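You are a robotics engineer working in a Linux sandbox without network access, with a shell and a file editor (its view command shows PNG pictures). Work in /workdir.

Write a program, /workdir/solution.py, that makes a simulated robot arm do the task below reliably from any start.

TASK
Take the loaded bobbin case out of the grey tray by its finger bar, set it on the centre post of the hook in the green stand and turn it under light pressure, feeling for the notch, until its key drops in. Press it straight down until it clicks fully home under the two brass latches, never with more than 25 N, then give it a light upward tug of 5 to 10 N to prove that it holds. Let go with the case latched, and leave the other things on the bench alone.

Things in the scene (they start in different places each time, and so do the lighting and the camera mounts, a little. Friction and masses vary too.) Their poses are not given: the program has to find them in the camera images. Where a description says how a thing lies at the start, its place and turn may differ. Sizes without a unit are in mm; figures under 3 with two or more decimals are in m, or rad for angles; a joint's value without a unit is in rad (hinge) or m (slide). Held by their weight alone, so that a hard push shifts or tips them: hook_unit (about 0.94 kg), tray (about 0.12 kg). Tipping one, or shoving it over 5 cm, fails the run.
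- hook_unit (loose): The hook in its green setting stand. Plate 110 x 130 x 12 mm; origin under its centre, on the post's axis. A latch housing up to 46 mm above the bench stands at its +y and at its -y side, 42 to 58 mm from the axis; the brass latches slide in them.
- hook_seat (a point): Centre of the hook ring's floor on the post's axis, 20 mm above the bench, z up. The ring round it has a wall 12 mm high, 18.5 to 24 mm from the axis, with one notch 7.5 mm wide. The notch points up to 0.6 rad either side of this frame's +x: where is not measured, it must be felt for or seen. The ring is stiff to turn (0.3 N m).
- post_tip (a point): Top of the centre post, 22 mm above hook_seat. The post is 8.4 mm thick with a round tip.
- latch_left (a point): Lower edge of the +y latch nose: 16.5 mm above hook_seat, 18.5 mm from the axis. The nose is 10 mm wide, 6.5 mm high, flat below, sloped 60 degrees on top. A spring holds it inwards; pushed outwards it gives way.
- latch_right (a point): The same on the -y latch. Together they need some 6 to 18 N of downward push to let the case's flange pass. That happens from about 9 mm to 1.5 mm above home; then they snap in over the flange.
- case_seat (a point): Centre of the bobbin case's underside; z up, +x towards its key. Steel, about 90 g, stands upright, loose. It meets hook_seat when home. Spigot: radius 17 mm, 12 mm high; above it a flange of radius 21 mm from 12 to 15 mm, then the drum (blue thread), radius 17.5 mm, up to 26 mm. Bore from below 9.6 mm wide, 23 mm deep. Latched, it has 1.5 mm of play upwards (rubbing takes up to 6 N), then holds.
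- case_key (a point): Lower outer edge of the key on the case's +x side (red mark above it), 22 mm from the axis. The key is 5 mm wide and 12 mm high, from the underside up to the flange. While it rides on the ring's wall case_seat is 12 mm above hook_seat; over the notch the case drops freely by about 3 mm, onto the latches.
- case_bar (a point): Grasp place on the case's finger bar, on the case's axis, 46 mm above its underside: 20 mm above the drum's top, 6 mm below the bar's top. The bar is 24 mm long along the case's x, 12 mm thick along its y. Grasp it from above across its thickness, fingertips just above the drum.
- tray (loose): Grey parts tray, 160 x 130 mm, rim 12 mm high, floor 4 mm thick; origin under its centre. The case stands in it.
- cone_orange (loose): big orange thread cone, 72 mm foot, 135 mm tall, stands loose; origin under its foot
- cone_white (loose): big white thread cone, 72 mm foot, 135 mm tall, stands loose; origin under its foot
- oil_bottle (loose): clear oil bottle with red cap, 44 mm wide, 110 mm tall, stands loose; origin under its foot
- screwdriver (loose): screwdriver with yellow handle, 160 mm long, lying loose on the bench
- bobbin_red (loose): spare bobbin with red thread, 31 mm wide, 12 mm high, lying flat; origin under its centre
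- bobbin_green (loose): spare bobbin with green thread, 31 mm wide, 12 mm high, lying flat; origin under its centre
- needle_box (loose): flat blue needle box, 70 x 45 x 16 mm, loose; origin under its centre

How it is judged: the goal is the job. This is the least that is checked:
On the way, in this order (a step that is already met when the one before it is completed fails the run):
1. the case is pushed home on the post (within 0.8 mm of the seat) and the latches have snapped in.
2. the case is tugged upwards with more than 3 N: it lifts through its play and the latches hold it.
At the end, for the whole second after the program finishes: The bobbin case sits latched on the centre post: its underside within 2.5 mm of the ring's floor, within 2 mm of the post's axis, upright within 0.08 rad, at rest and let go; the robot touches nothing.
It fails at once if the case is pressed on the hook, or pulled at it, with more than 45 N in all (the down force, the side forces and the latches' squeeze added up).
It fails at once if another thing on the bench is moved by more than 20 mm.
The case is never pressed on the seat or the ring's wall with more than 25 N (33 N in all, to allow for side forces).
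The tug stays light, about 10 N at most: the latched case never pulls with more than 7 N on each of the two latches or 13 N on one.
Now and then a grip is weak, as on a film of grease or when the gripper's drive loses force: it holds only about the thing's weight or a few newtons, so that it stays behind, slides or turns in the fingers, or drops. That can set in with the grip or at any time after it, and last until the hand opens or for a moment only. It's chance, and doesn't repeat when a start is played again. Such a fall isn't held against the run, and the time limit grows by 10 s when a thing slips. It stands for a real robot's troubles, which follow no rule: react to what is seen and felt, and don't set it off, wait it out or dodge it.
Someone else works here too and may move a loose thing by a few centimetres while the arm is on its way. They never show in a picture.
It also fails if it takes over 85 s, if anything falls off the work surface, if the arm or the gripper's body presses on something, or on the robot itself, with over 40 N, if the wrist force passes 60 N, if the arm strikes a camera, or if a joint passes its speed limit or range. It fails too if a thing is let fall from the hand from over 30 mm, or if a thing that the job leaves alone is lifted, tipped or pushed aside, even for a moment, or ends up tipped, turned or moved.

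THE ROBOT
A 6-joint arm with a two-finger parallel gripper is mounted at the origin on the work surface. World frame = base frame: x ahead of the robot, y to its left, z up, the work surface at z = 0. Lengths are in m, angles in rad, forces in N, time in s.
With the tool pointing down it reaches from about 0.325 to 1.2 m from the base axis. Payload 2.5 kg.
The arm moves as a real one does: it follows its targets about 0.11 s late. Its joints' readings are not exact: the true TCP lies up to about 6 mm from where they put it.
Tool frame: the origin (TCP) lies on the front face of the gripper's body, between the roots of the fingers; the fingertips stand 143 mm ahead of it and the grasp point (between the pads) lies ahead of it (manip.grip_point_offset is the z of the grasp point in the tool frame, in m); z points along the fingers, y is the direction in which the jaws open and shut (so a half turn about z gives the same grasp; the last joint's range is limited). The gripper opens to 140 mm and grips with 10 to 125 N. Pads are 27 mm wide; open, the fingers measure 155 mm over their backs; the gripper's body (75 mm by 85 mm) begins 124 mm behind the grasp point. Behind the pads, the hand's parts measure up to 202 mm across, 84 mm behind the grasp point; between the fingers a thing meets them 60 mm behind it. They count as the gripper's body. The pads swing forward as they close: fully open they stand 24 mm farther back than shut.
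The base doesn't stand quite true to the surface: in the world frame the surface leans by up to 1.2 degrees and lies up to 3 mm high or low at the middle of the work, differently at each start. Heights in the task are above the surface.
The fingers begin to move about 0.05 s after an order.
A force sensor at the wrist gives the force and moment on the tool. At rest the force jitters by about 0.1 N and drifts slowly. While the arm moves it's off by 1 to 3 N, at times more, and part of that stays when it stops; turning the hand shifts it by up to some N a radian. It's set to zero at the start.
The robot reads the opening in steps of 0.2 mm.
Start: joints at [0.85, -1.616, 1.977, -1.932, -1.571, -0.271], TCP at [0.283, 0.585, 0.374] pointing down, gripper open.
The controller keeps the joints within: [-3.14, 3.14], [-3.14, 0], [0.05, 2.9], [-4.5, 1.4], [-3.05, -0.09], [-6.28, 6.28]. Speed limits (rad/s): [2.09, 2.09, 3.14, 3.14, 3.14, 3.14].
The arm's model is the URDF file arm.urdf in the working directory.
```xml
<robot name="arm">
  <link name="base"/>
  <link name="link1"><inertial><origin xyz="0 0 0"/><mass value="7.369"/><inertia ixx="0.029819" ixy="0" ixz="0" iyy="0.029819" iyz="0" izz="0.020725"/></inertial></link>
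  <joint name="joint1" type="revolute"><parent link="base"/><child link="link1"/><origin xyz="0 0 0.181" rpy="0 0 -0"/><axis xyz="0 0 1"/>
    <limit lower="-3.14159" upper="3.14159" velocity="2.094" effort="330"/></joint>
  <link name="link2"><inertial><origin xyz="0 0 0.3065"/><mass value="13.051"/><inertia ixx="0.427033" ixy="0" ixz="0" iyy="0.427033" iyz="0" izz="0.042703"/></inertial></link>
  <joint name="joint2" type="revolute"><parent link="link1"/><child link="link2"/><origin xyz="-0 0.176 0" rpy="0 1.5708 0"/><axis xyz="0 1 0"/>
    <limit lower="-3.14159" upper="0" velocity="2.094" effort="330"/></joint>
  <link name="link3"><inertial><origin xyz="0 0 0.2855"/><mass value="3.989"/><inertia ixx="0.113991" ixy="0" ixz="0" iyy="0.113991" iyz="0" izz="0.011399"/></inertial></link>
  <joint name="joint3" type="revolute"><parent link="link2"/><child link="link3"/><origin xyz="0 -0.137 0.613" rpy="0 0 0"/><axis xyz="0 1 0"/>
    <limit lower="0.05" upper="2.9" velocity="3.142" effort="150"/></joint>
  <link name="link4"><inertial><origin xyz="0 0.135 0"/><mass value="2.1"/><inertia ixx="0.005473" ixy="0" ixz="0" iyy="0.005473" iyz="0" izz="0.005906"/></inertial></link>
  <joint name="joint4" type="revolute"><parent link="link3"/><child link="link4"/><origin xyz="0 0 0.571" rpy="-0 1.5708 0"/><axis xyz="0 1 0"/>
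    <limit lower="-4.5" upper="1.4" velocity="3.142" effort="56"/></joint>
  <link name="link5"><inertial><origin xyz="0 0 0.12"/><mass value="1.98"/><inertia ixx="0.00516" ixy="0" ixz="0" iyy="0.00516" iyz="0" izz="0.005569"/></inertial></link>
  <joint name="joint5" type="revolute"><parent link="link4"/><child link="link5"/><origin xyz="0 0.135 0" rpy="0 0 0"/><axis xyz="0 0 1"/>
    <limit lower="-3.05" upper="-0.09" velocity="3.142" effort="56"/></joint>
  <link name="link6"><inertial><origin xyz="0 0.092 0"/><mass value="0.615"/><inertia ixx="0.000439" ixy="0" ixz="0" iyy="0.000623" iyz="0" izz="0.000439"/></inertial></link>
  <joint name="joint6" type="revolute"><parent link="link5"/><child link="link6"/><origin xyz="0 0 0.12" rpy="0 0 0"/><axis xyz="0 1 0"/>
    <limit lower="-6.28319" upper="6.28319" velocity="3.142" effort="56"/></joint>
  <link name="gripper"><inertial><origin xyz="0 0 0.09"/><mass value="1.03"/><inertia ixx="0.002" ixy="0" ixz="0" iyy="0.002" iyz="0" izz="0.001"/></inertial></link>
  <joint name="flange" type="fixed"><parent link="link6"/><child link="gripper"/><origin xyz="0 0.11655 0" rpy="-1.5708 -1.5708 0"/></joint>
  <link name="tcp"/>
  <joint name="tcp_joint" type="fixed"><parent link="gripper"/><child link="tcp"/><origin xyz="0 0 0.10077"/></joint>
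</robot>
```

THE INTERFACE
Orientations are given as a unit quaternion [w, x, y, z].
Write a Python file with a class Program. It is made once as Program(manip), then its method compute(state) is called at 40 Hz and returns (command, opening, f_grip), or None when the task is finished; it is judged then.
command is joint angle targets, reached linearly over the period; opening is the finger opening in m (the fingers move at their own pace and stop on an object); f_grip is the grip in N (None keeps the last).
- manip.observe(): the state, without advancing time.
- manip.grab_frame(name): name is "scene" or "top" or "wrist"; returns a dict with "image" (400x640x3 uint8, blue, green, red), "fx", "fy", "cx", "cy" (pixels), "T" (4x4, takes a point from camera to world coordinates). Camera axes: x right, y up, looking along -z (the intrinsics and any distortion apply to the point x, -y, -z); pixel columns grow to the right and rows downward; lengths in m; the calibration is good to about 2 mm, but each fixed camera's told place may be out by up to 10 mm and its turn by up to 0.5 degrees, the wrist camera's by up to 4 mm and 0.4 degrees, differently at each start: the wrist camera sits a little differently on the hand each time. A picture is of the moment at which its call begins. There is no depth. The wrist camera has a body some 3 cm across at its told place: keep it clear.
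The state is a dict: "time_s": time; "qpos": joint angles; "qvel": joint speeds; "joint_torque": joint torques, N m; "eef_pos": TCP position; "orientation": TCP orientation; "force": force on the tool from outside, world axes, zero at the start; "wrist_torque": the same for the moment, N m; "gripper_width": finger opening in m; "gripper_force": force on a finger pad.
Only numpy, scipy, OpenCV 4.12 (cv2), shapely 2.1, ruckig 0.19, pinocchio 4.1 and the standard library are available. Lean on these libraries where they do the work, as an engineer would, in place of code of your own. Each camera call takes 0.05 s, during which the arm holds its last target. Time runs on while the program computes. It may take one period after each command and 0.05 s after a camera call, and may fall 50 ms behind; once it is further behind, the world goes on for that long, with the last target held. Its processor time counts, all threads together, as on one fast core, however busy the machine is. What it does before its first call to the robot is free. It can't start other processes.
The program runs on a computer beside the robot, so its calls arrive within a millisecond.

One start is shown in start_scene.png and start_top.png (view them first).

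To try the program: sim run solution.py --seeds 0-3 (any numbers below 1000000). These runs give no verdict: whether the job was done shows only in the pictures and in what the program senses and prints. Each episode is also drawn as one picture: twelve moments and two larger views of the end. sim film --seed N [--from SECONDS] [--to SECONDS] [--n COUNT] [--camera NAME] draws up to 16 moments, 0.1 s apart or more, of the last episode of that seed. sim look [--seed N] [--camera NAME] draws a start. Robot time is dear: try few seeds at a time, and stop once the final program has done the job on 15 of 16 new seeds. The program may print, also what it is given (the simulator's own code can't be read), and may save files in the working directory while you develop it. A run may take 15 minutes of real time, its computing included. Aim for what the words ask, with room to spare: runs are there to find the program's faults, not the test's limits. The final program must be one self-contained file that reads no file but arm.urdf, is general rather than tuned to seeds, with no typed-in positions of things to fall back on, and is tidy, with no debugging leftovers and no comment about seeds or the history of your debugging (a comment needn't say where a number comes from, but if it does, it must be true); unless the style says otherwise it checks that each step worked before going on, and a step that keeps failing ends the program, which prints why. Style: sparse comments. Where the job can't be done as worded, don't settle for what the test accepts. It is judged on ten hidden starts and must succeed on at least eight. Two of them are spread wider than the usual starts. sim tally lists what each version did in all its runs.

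View /workdir/start_scene.png

View /workdir/start_top.png

```bash
cd /workdir; ls -la; sim --help; sim run --help; sim look --help; sim film --help; nproc; python3 -c "import matplotlib; print(matplotlib.__version__)"
```

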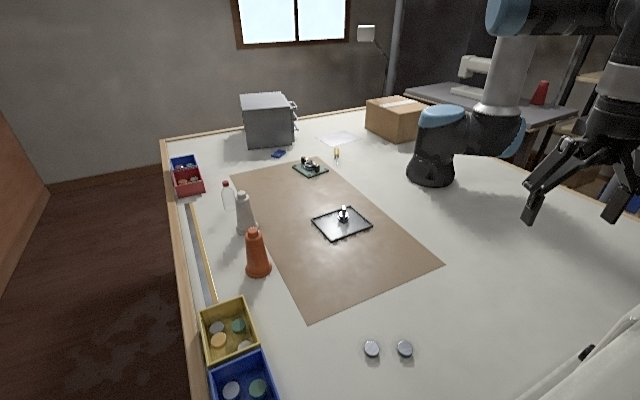

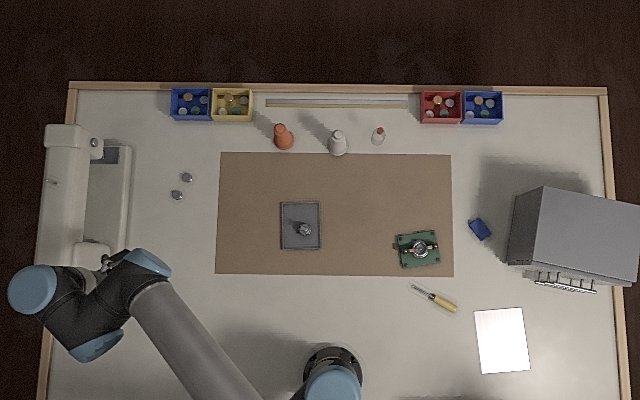

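```text
total 732
drwxr-xr-x  3 agent agent   4096 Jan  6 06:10 .
drwxr-xr-x 23 root  root    4096 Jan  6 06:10 ..
-rw-r--r--  1 agent agent   2862 Jan  1  1970 arm.urdf
drwxr-xr-x  2 agent agent   4096 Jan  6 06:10 pics
-rw-r--r--  1 agent agent 349443 Jan  1  1970 start_scene.png
-rw-r--r--  1 agent agent 376833 Jan  1  1970 start_top.png
usage: sim [-h] {run,look,film,tally} ...

positional arguments:
  {run,look,film,tally}

options:
  -h, --help            show this help message and exit
usage: sim run [-h] [--seeds SEEDS] [--film] program

positional arguments:
  program

options:
  -h, --help     show this help message and exit
  --seeds SEEDS
  --film
usage: sim look [-h] [--seed SEED] [--camera CAMERA]

options:
  -h, --help       show this help message and exit
  --seed SEED
  --camera CAMERA
usage: sim film [-h] [--seed SEED] [--from START] [--to STOP] [--n N]
                [--camera CAMERA]

options:
  -h, --help       show this help message and exit
  --seed SEED
  --from START
  --to STOP
  --n N
  --camera CAMERA
4
Traceback (most recent call last):
  File "<string>", line 1, in <module>
    import matplotlib; print(matplotlib.__version__)
    ^^^^^^^^^^^^^^^^^
ModuleNotFoundError: No module named 'matplotlib'
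```

```bash
cd /workdir; ls pics; sim look --seed 1 --camera wrist; for s in 1 2 3 4 5 6; do sim look --seed $s --camera top; done; ls pics; sim tally
```

```text
picture: /workdir/pics/look_1.png
picture: /workdir/pics/look_2.png
picture: /workdir/pics/look_3.png
picture: /workdir/pics/look_4.png
picture: /workdir/pics/look_5.png
picture: /workdir/pics/look_6.png
picture: /workdir/pics/look_7.png
look_1.png
look_2.png
look_3.png
look_4.png
look_5.png
look_6.png
look_7.png
no runs yet
```

```bash
cd /workdir; python3 -c "
import cv2,numpy as np
I=[cv2.imread(f'pics/look_{i}.png') for i in range(2,8)]
print(I[0].shape)
cv2.imwrite('m.png',np.vstack([np.hstack(I[i:i+2]) for i in (0,2,4)]))"
```

View /workdir/m.png

View /workdir/pics/look_1.png

```text
(400, 640, 3)
```

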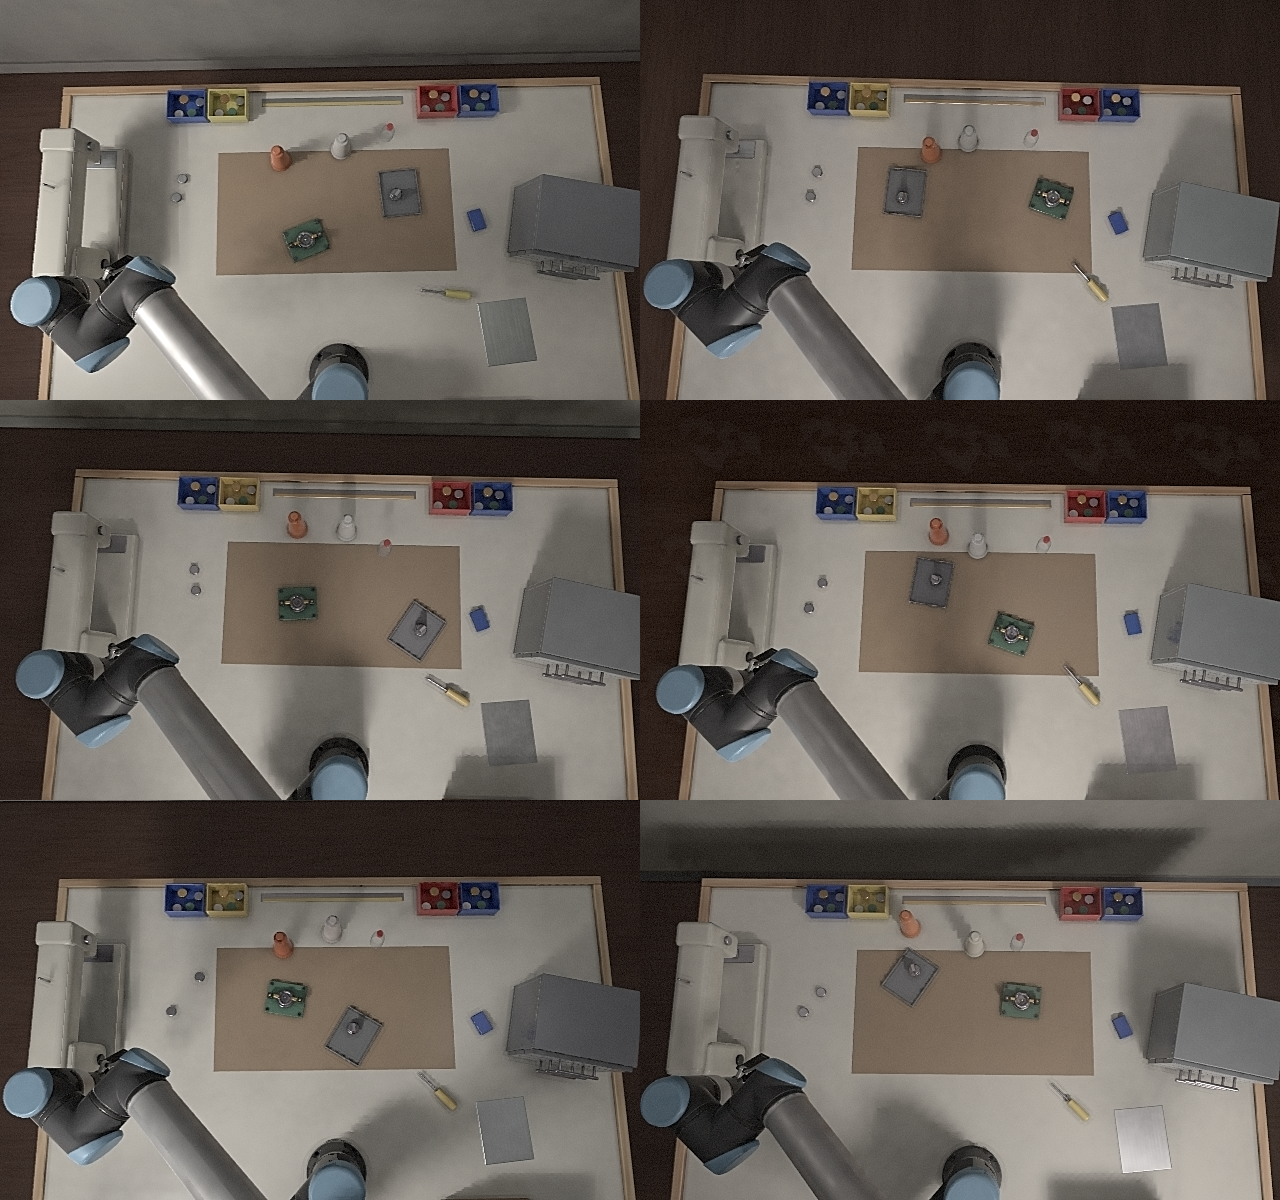

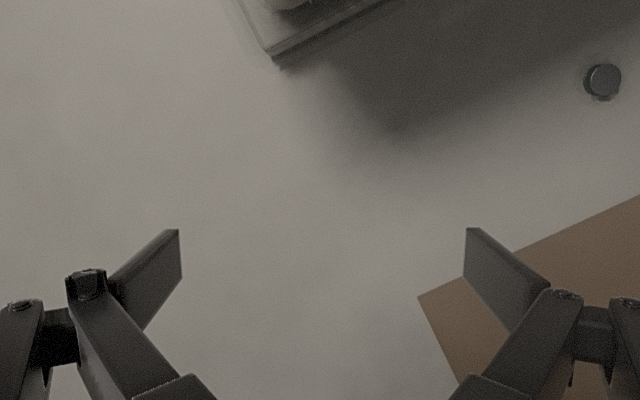

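```bash
cd /workdir; mkdir -p d; cat > probe.py <<'E'
import numpy as np, pickle, os
class Program:
    def __init__(s,m):
        s.m=m
        np.set_printoptions(precision=4,suppress=True)
        print([a for a in dir(m) if not a.startswith('_')], m.grip_point_offset)
        st=m.observe(); print(st)
        out={'st':st}
        for n in ('scene','top','wrist'):
            f=m.grab_frame(n); out[n]=f
            print(n,{k:v for k,v in f.items() if k!='image'})
        pickle.dump(out,open('d/probe.pkl','wb'))
    def compute(s,st): return None
E
sim run probe.py --seeds 1
```

```text
seed 1: ran (1.45 s)
  peaks (forces smoothed over 0.04 s; joint_speed as a share of its limit): {'wrist_N': 0.05, 'joint_speed': 0.0}
  printed:
    ['MotionError', 'grab_frame', 'grip_point_offset', 'observe'] 0.1243
    {'time_s': 0.0, 'qpos': array([ 0.85  , -1.6163,  1.9774, -1.9319, -1.5708, -0.271 ]), 'qvel': array([ 0.0001,  0.0004, -0.0016,  0.0008,  0.0003,  0.0002]), 'joint_torque': array([ -0.8204, -38.9702, -44.782 ,  -4.3455,   0.0347,   0.0633]), 'eef_pos': array([0.2826, 0.5854, 0.3743]), 'orientation': array([0.    , 0.847 , 0.5316, 0.    ]), 'force': array([0., 0., 0.]), 'wrist_torque': array([0.0132, 0.0088, 0.005 ]), 'gripper_force': 0.0, 'gripper_width': 0.139913}
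    scene {'fx': 296.9381067125591, 'fy': 296.9381067125591, 'cx': 315.5678532239009, 'cy': 199.91898084166954, 'T': array([[-0.8843, -0.248 ,  0.3956,  0.907 ],
           [ 0.4664, -0.5065,  0.7252,  0.7375],
           [ 0.0205,  0.8258,  0.5636,  0.585 ],
           [ 0.    ,  0.    ,  0.    ,  1.    ]])}
    top {'fx': 438.12586626291227, 'fy': 438.12586626291227, 'cx': 328.30600444555785, 'cy': 205.53581670116637, 'T': array([[-0.0199,  0.9899, -0.1406,  0.3288],
           [-0.9998, -0.0206, -0.003 ,  0.0322],
           [-0.0059,  0.1405,  0.9901,  1.4714],
           [ 0.    ,  0.    ,  0.    ,  1.    ]])}
    wrist {'fx': 424.8251253367053, 'fy': 424.8251253367053, 'cx': 315.56976317835944, 'cy': 193.7258389548902, 'T': array([[ 0.9004,  0.4246,  0.0947,  0.3093],
           [-0.4351,  0.8784,  0.1976,  0.6544],
           [ 0.0007, -0.2191,  0.9757,  0.4554],
           [ 0.    ,  0.    ,  0.    ,  1.    ]])}
1 run
```

```bash
cd /workdir; cat > base.py <<'E'
import numpy as np, cv2, pinocchio as pin, pickle, time
from ruckig import Ruckig, InputParameter, Trajectory
DT=0.025
def down(yaw):
    c,s=np.cos(yaw),np.sin(yaw)
    return np.array([[c,s,0],[s,-c,0],[0,0,-1.]])
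def project(f,P):
    T=f['T']; p=(np.asarray(P)-T[:3,3])@T[:3,:3]
    return np.stack([f['cx']+f['fx']*p[...,0]/-p[...,2], f['cy']-f['fy']*p[...,1]/-p[...,2]],-1)
def onplane(f,uv,z):
    uv=np.asarray(uv,float);T=f['T']
    d=np.stack([(uv[...,0]-f['cx'])/f['fx'],-(uv[...,1]-f['cy'])/f['fy'],-np.ones(uv.shape[:-1])],-1)@T[:3,:3].T
    return T[:3,3]+d*((z-T[2,3])/d[...,2])[...,None]
class Base:
    def __init__(s,m):
        s.m=m; s.model=pin.buildModelFromUrdf('arm.urdf'); s.data=s.model.createData(); s.fid=s.model.getFrameId('tcp')
        s.st=m.observe(); s.q=s.st['qpos'].copy()
        pin.framesForwardKinematics(s.model,s.data,s.q); M=s.data.oMf[s.fid]
        s.x=np.r_[M.translation,np.arctan2(M.rotation[1,0],M.rotation[0,0])]
        s.open=0.14; s.grip=40; s.g=s.run(); s.frames=[]
    def compute(s,st):
        s.st=st
        try: next(s.g)
        except StopIteration: return None
        return s.q.copy(),s.open,s.grip
    def set(s,x):
        s.x=np.array(x,float); G=pin.SE3(down(x[3]),s.x[:3].copy()); q=s.q
        for _ in range(10):
            J=pin.computeFrameJacobian(s.model,s.data,q,s.fid); pin.framesForwardKinematics(s.model,s.data,q)
            e=pin.log6(s.data.oMf[s.fid].actInv(G)).vector
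            if abs(e).max()<1e-7: break
            q=q+np.linalg.solve(J,e)
        s.q=q
    def move(s,x):
        i=InputParameter(4); i.current_position=list(s.x); i.target_position=list(x)
        i.max_velocity=[.4,.4,.3,1.8]; i.max_acceleration=[1,1,1,5]; i.max_jerk=[6,6,6,30]
        t=Trajectory(4); Ruckig(4).calculate(i,t)
        for k in range(int(t.duration/DT)+1):
            s.set(t.at_time(min((k+1)*DT,t.duration))[0]); yield
    def wait(s,t):
        for _ in range(int(t/DT)): yield
    def snap(s,n,tag):
        st=s.m.observe(); f=s.m.grab_frame(n); f['st']=st; f['tag']=tag; f['x']=s.x.copy(); s.frames.append(f); return f
E
cat base.py > p2.py; cat >> p2.py <<'E'
class Program(Base):
    def run(s):
        f=s.snap('top','top'); s.snap('scene','scene')
        hsv=cv2.cvtColor(cv2.GaussianBlur(f['image'],(3,3),0),cv2.COLOR_BGR2HSV)
        g=cv2.inRange(hsv,(45,50,25),(90,255,255)); g=cv2.morphologyEx(g,cv2.MORPH_CLOSE,np.ones((7,7),np.uint8))
        n,l,stt,c=cv2.connectedComponentsWithStats(g); k=1+np.argmax(stt[1:,4]); h=onplane(f,c[k],.012)
        # grey patch inside the mat
        mat=cv2.inRange(hsv,(5,60,60),(22,255,255)); mat=cv2.morphologyEx(mat,cv2.MORPH_OPEN,np.ones((5,5),np.uint8))
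        n,l,stt,c=cv2.connectedComponentsWithStats(mat); k=l[200:260,230:440]; k=np.bincount(k[k>0]).argmax()
        hull=np.zeros_like(mat); cv2.fillConvexPoly(hull,cv2.convexHull(cv2.findNonZero((l==k).astype(np.uint8))),255)
        t=cv2.morphologyEx(hull&~mat&~cv2.dilate(g,np.ones((15,15),np.uint8)),cv2.MORPH_OPEN,np.ones((15,15),np.uint8))
        n,l,stt,c=cv2.connectedComponentsWithStats(t); k=1+np.argmax(stt[1:,4]); tr=onplane(f,c[k],.01)
        print(h,tr)
        s.open=.05
        for nm,p in (('hook',h),('tray',tr)):
            for dx,dy,z,yaw in ((-.04,0,.36,0),(-.05,0,.24,0),(0,-.05,.24,1.57),(.05,0,.24,3.14),(0,0,.22,0)):
                yield from s.move([p[0]+dx,p[1]+dy,z,yaw]); yield from s.wait(.4)
                s.snap('wrist',nm)
        pickle.dump(s.frames,open('d/p2_%d.pkl'%(time.time()*1000),'wb'))
E
sim run p2.py --seeds 1-3; ls d
cat > mont.py <<'E'
import pickle,sys,cv2,numpy as np
def mont(I,nc,out='m.png'):
    I=list(I)
    while len(I)%nc: I.append(np.zeros_like(I[0]))
    cv2.imwrite(out,np.vstack([np.hstack(I[i:i+nc]) for i in range(0,len(I),nc)]))
E
python3 -c "
from mont import *; import glob
F=pickle.load(open(sorted(glob.glob('d/p2_*'))[0],'rb'))
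mont([f['image'] for f in F],3)"
```

View /workdir/m.png

```text
seed 1: ran (20.97 s)
  peaks (forces smoothed over 0.04 s; joint_speed as a share of its limit): {'wrist_N': 1.97, 'joint_speed': 0.59}
  printed:
    [0.43814206 0.08510884 0.012     ] [ 0.57557995 -0.20231937  0.01      ]
seed 2: ran (21.32 s)
  peaks (forces smoothed over 0.04 s; joint_speed as a share of its limit): {'wrist_N': 1.88, 'joint_speed': 0.59}
  printed:
    [0.90055072 0.35508069 0.012     ] [0.5943174 0.2350543 0.01     ]
seed 3: ran (21.1 s)
  peaks (forces smoothed over 0.04 s; joint_speed as a share of its limit): {'wrist_N': 1.81, 'joint_speed': 0.59}; upsets: ['hook_unit was moved 25 mm at 1.2 s']
  printed:
    [0.5121754  0.15279685 0.012     ] [ 0.446371   -0.25877803  0.01      ]
seed 1 drawn, picture: /workdir/pics/film_4_1.png
seed 2 drawn, picture: /workdir/pics/film_4_2.png
seed 3 drawn, picture: /workdir/pics/film_4_3.png
3 run
p2_1799216059439.pkl
p2_1799216060556.pkl
p2_1799216063040.pkl
probe.pkl
```

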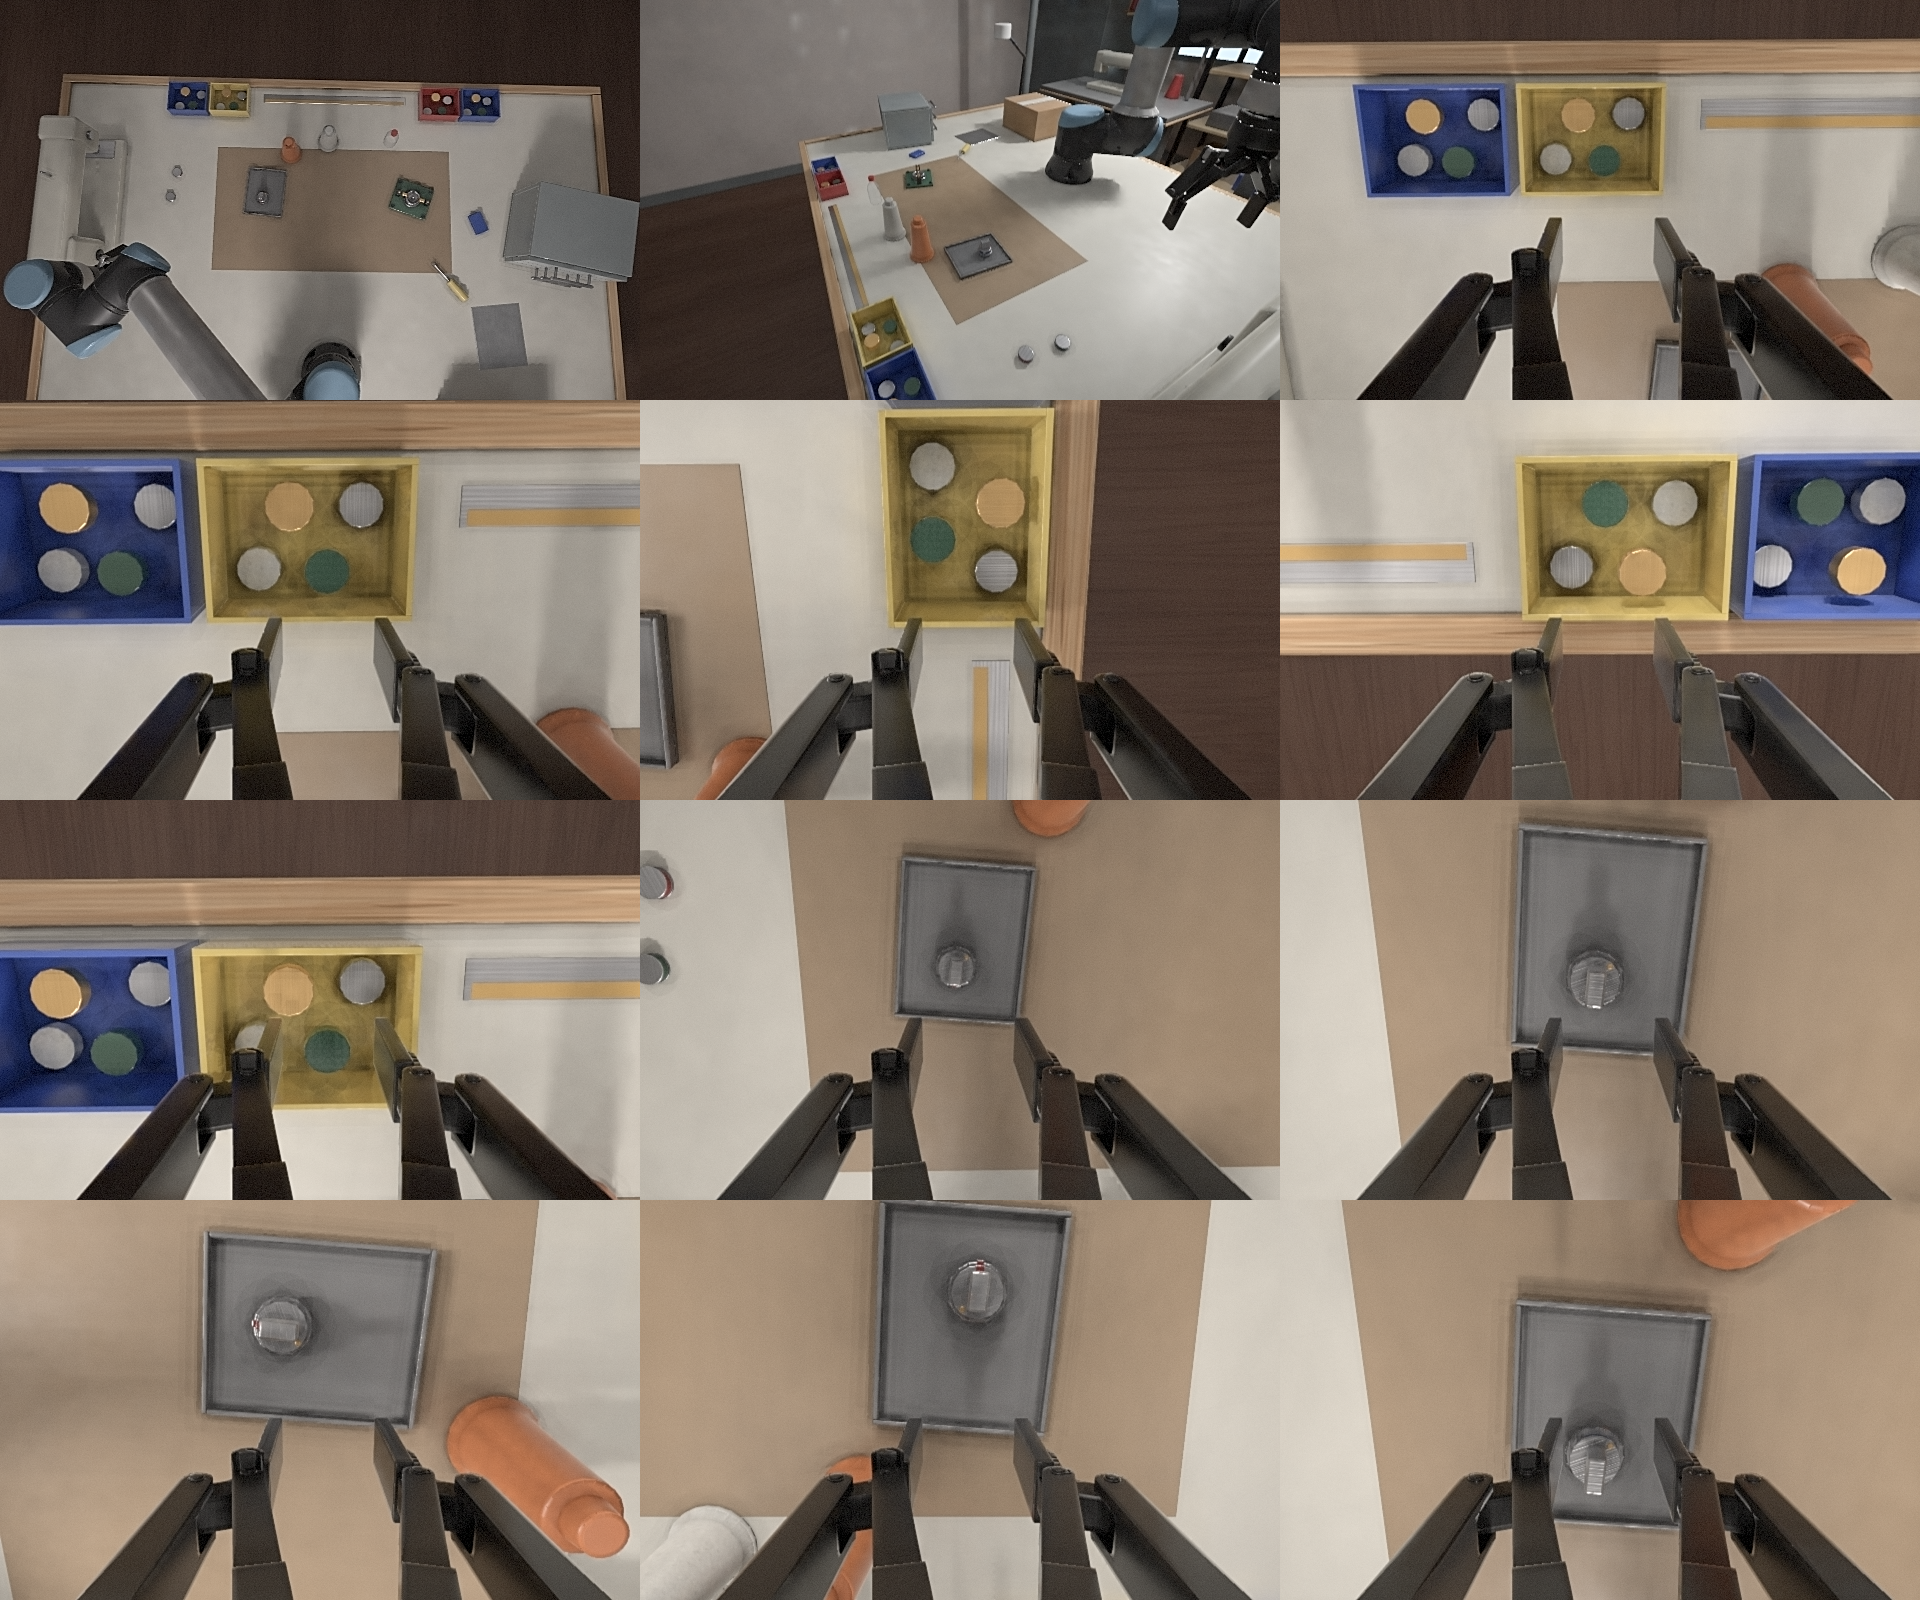

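```bash
cd /workdir; python3 -c "
from mont import *; import glob
from base import *
L=[pickle.load(open(p,'rb')) for p in sorted(glob.glob('d/p2_*'))]
mont([f['image'] for F in L[1:] for f in F[2:8]],3)
def crop(f,P,r=60,k=4):
    u,v=project(f,P); M=np.array([[k,0,k*(r-u)],[0,k,k*(r-v)]]); return cv2.warpAffine(f['image'],M,(2*r*k,2*r*k),flags=cv2.INTER_CUBIC)
P=onplane(L[0][8],(315,178),.03)
mont([crop(f,P,50,6) for f in L[0][7:]],3,'m2.png')
"
```

View /workdir/m.png

View /workdir/m2.png

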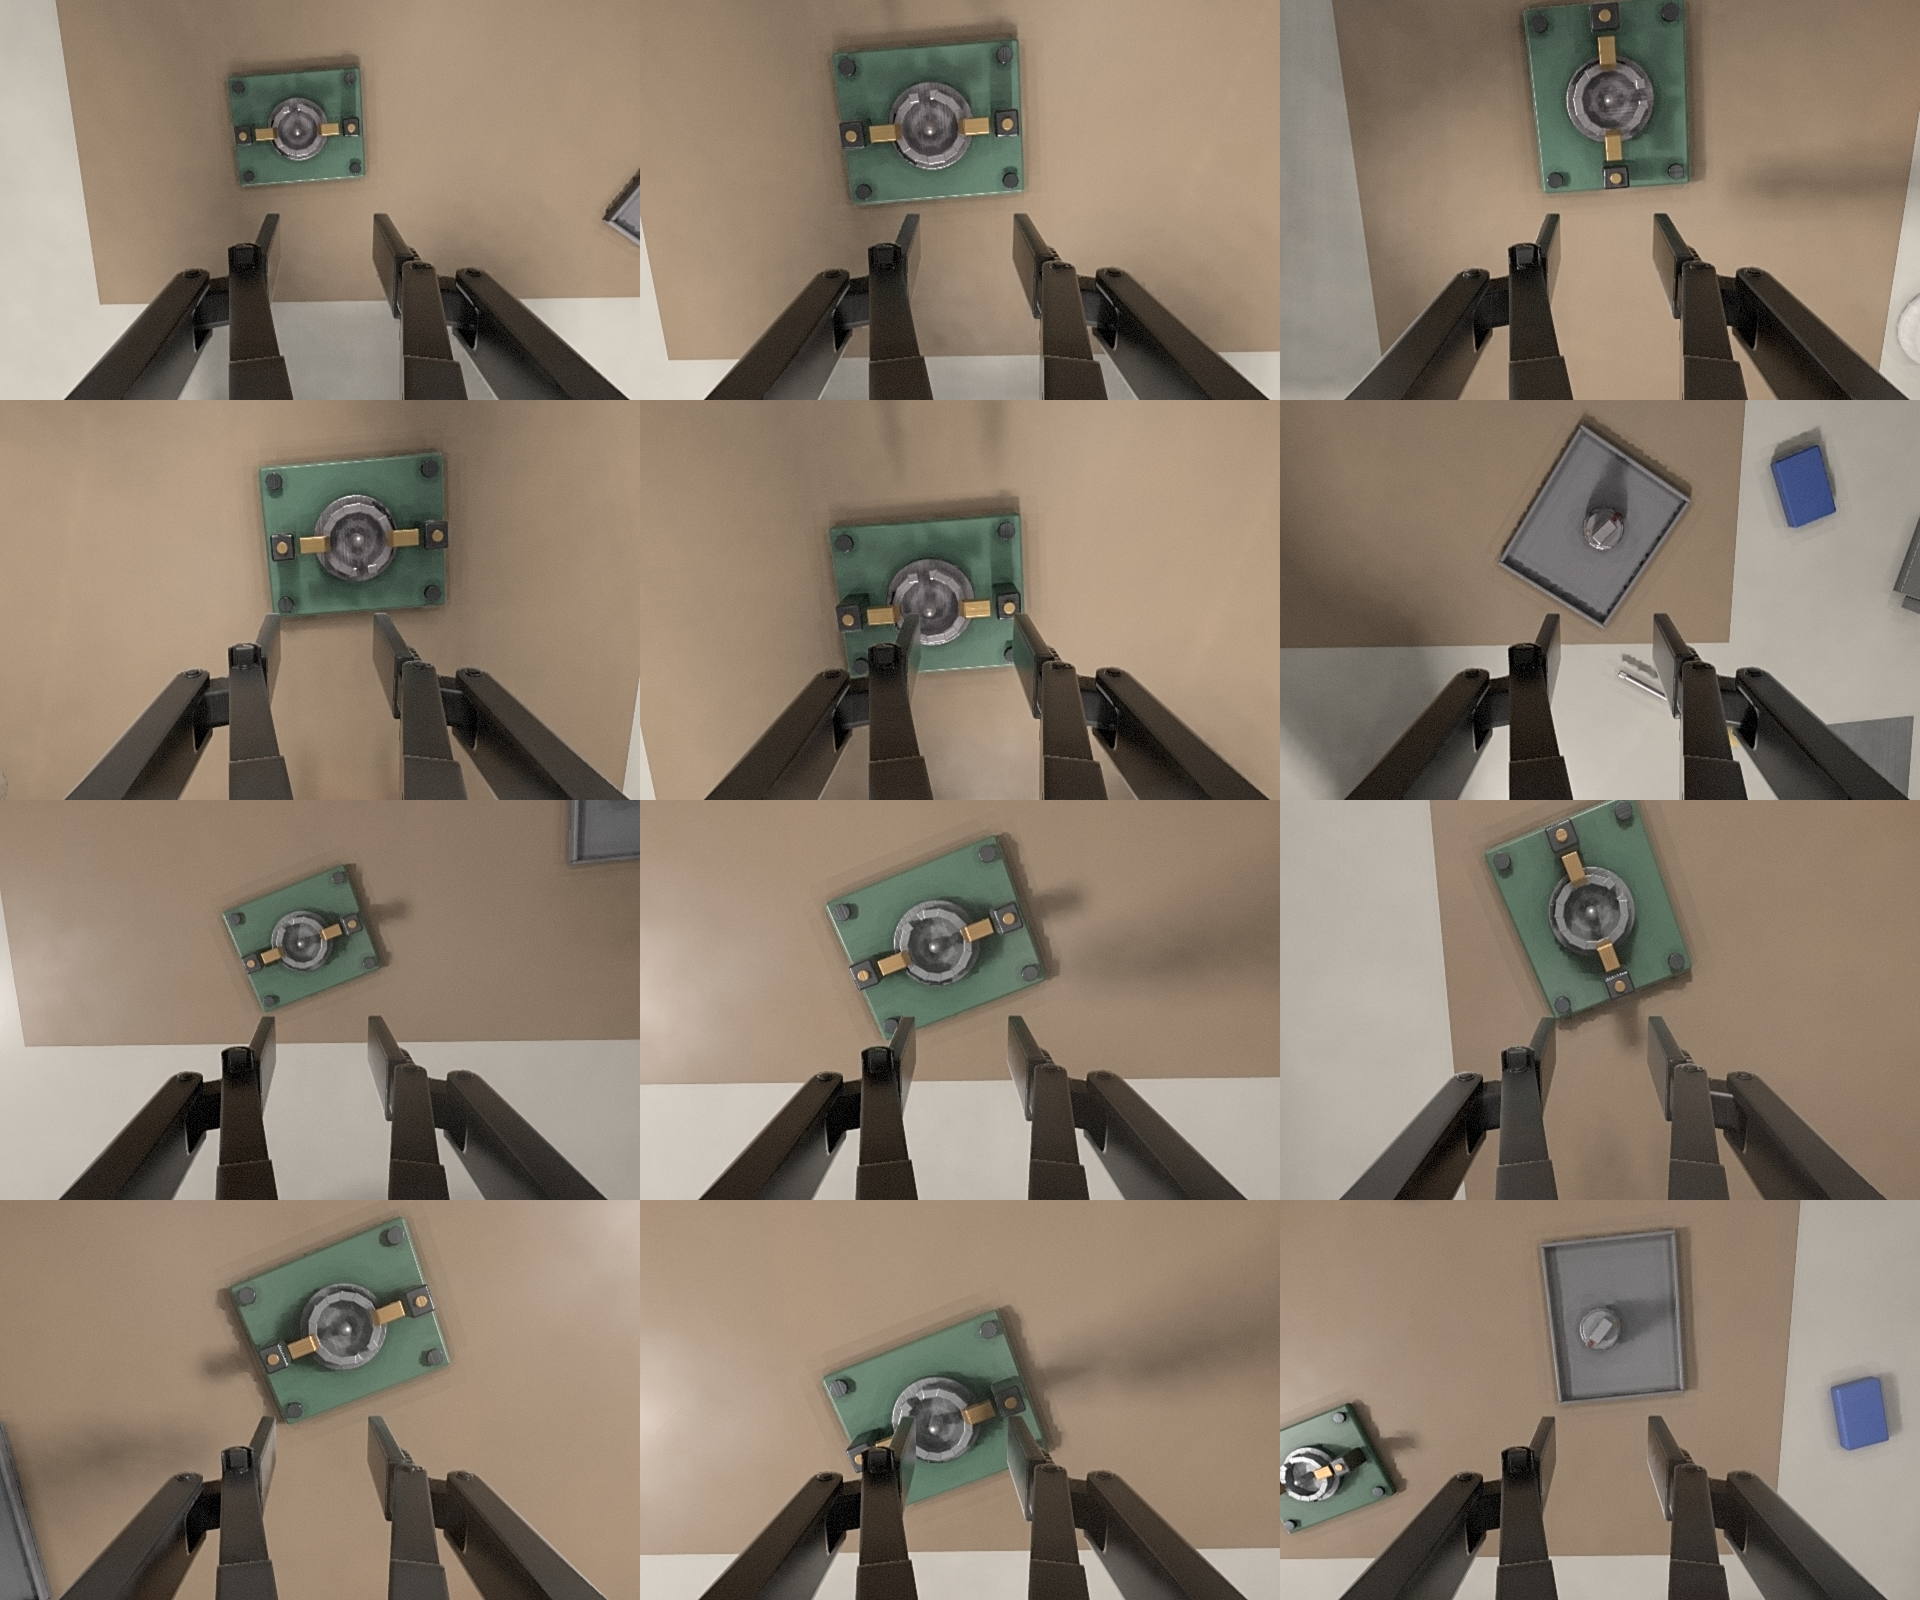

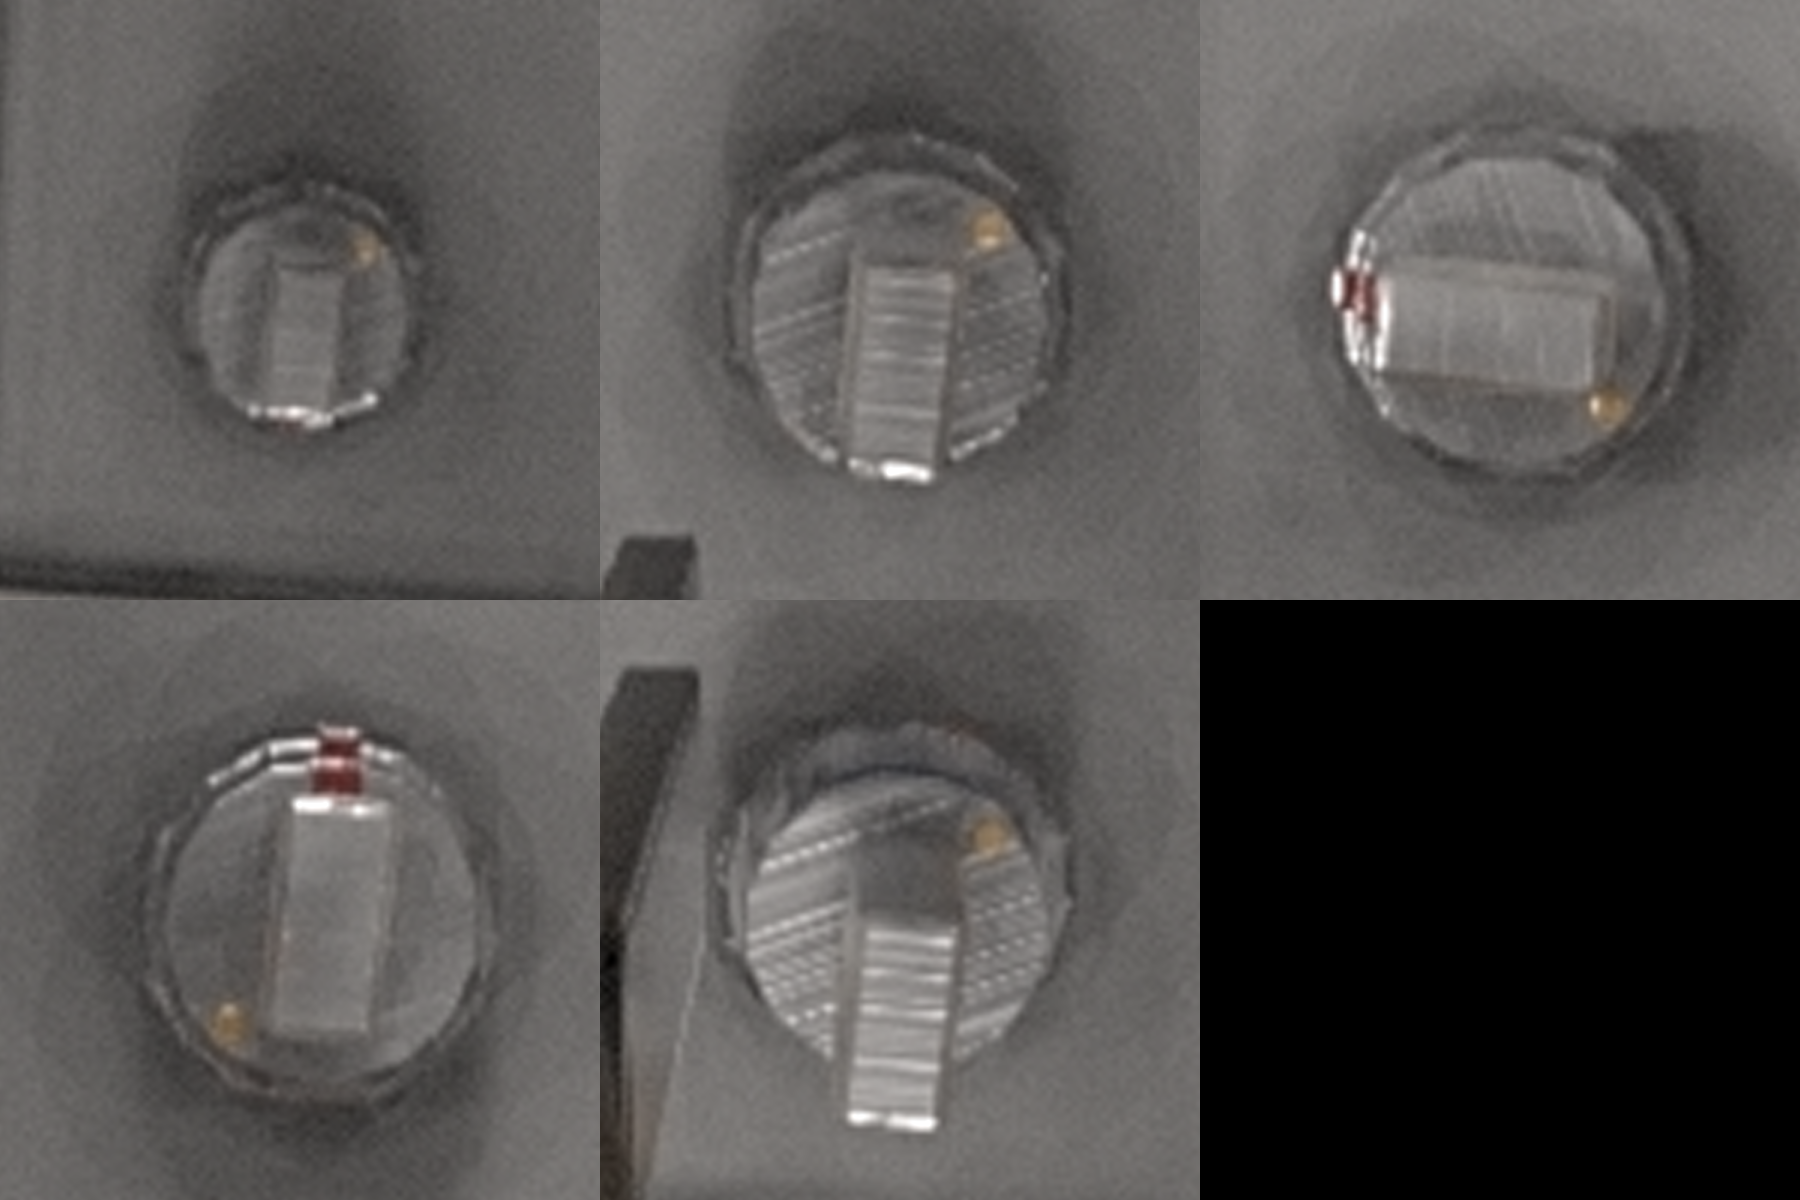

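```bash
cd /workdir; cat >> mont.py <<'E'
from base import *
import glob
def ortho(f,c,z,half,res,yaw=0):
    n=int(2*half/res); a=(np.arange(n)-(n-1)/2)*res
    X,Y=np.meshgrid(-a,-a,indexing='ij'); cs,sn=np.cos(yaw),np.sin(yaw)
    P=np.stack([c[0]+cs*X-sn*Y,c[1]+sn*X+cs*Y,np.full_like(X,z)],-1); uv=project(f,P).astype(np.float32)
    return cv2.remap(f['image'],uv[...,0],uv[...,1],cv2.INTER_CUBIC)
def crop(f,P,r=60,k=4):
    u,v=project(f,P); M=np.array([[k,0,k*(r-u)],[0,k,k*(r-v)]]); return cv2.warpAffine(f['image'],M,(2*r*k,2*r*k),flags=cv2.INTER_CUBIC)
E
python3 -c "
from mont import *
L=[pickle.load(open(p,'rb')) for p in sorted(glob.glob('d/p2_*'))]
I=[]
for F,uv in ((L[1],(290,127)),(L[2],(295,142))):
  P=onplane(F[3],uv,.03)
  I+=[ortho(f,P,.03,.08,.00025) for f in (F[3],F[5],F[6])]
mont(I,3)
I=[]
for F,uv in ((L[1],(324,128)),(L[2],(320,128))):
  P=onplane(F[7],uv,.03)
  I+=[crop(f,P,50,5) for f in F[8:]]
mont(I,4,'m2.png')
"
```

View /workdir/m.png

View /workdir/m2.png

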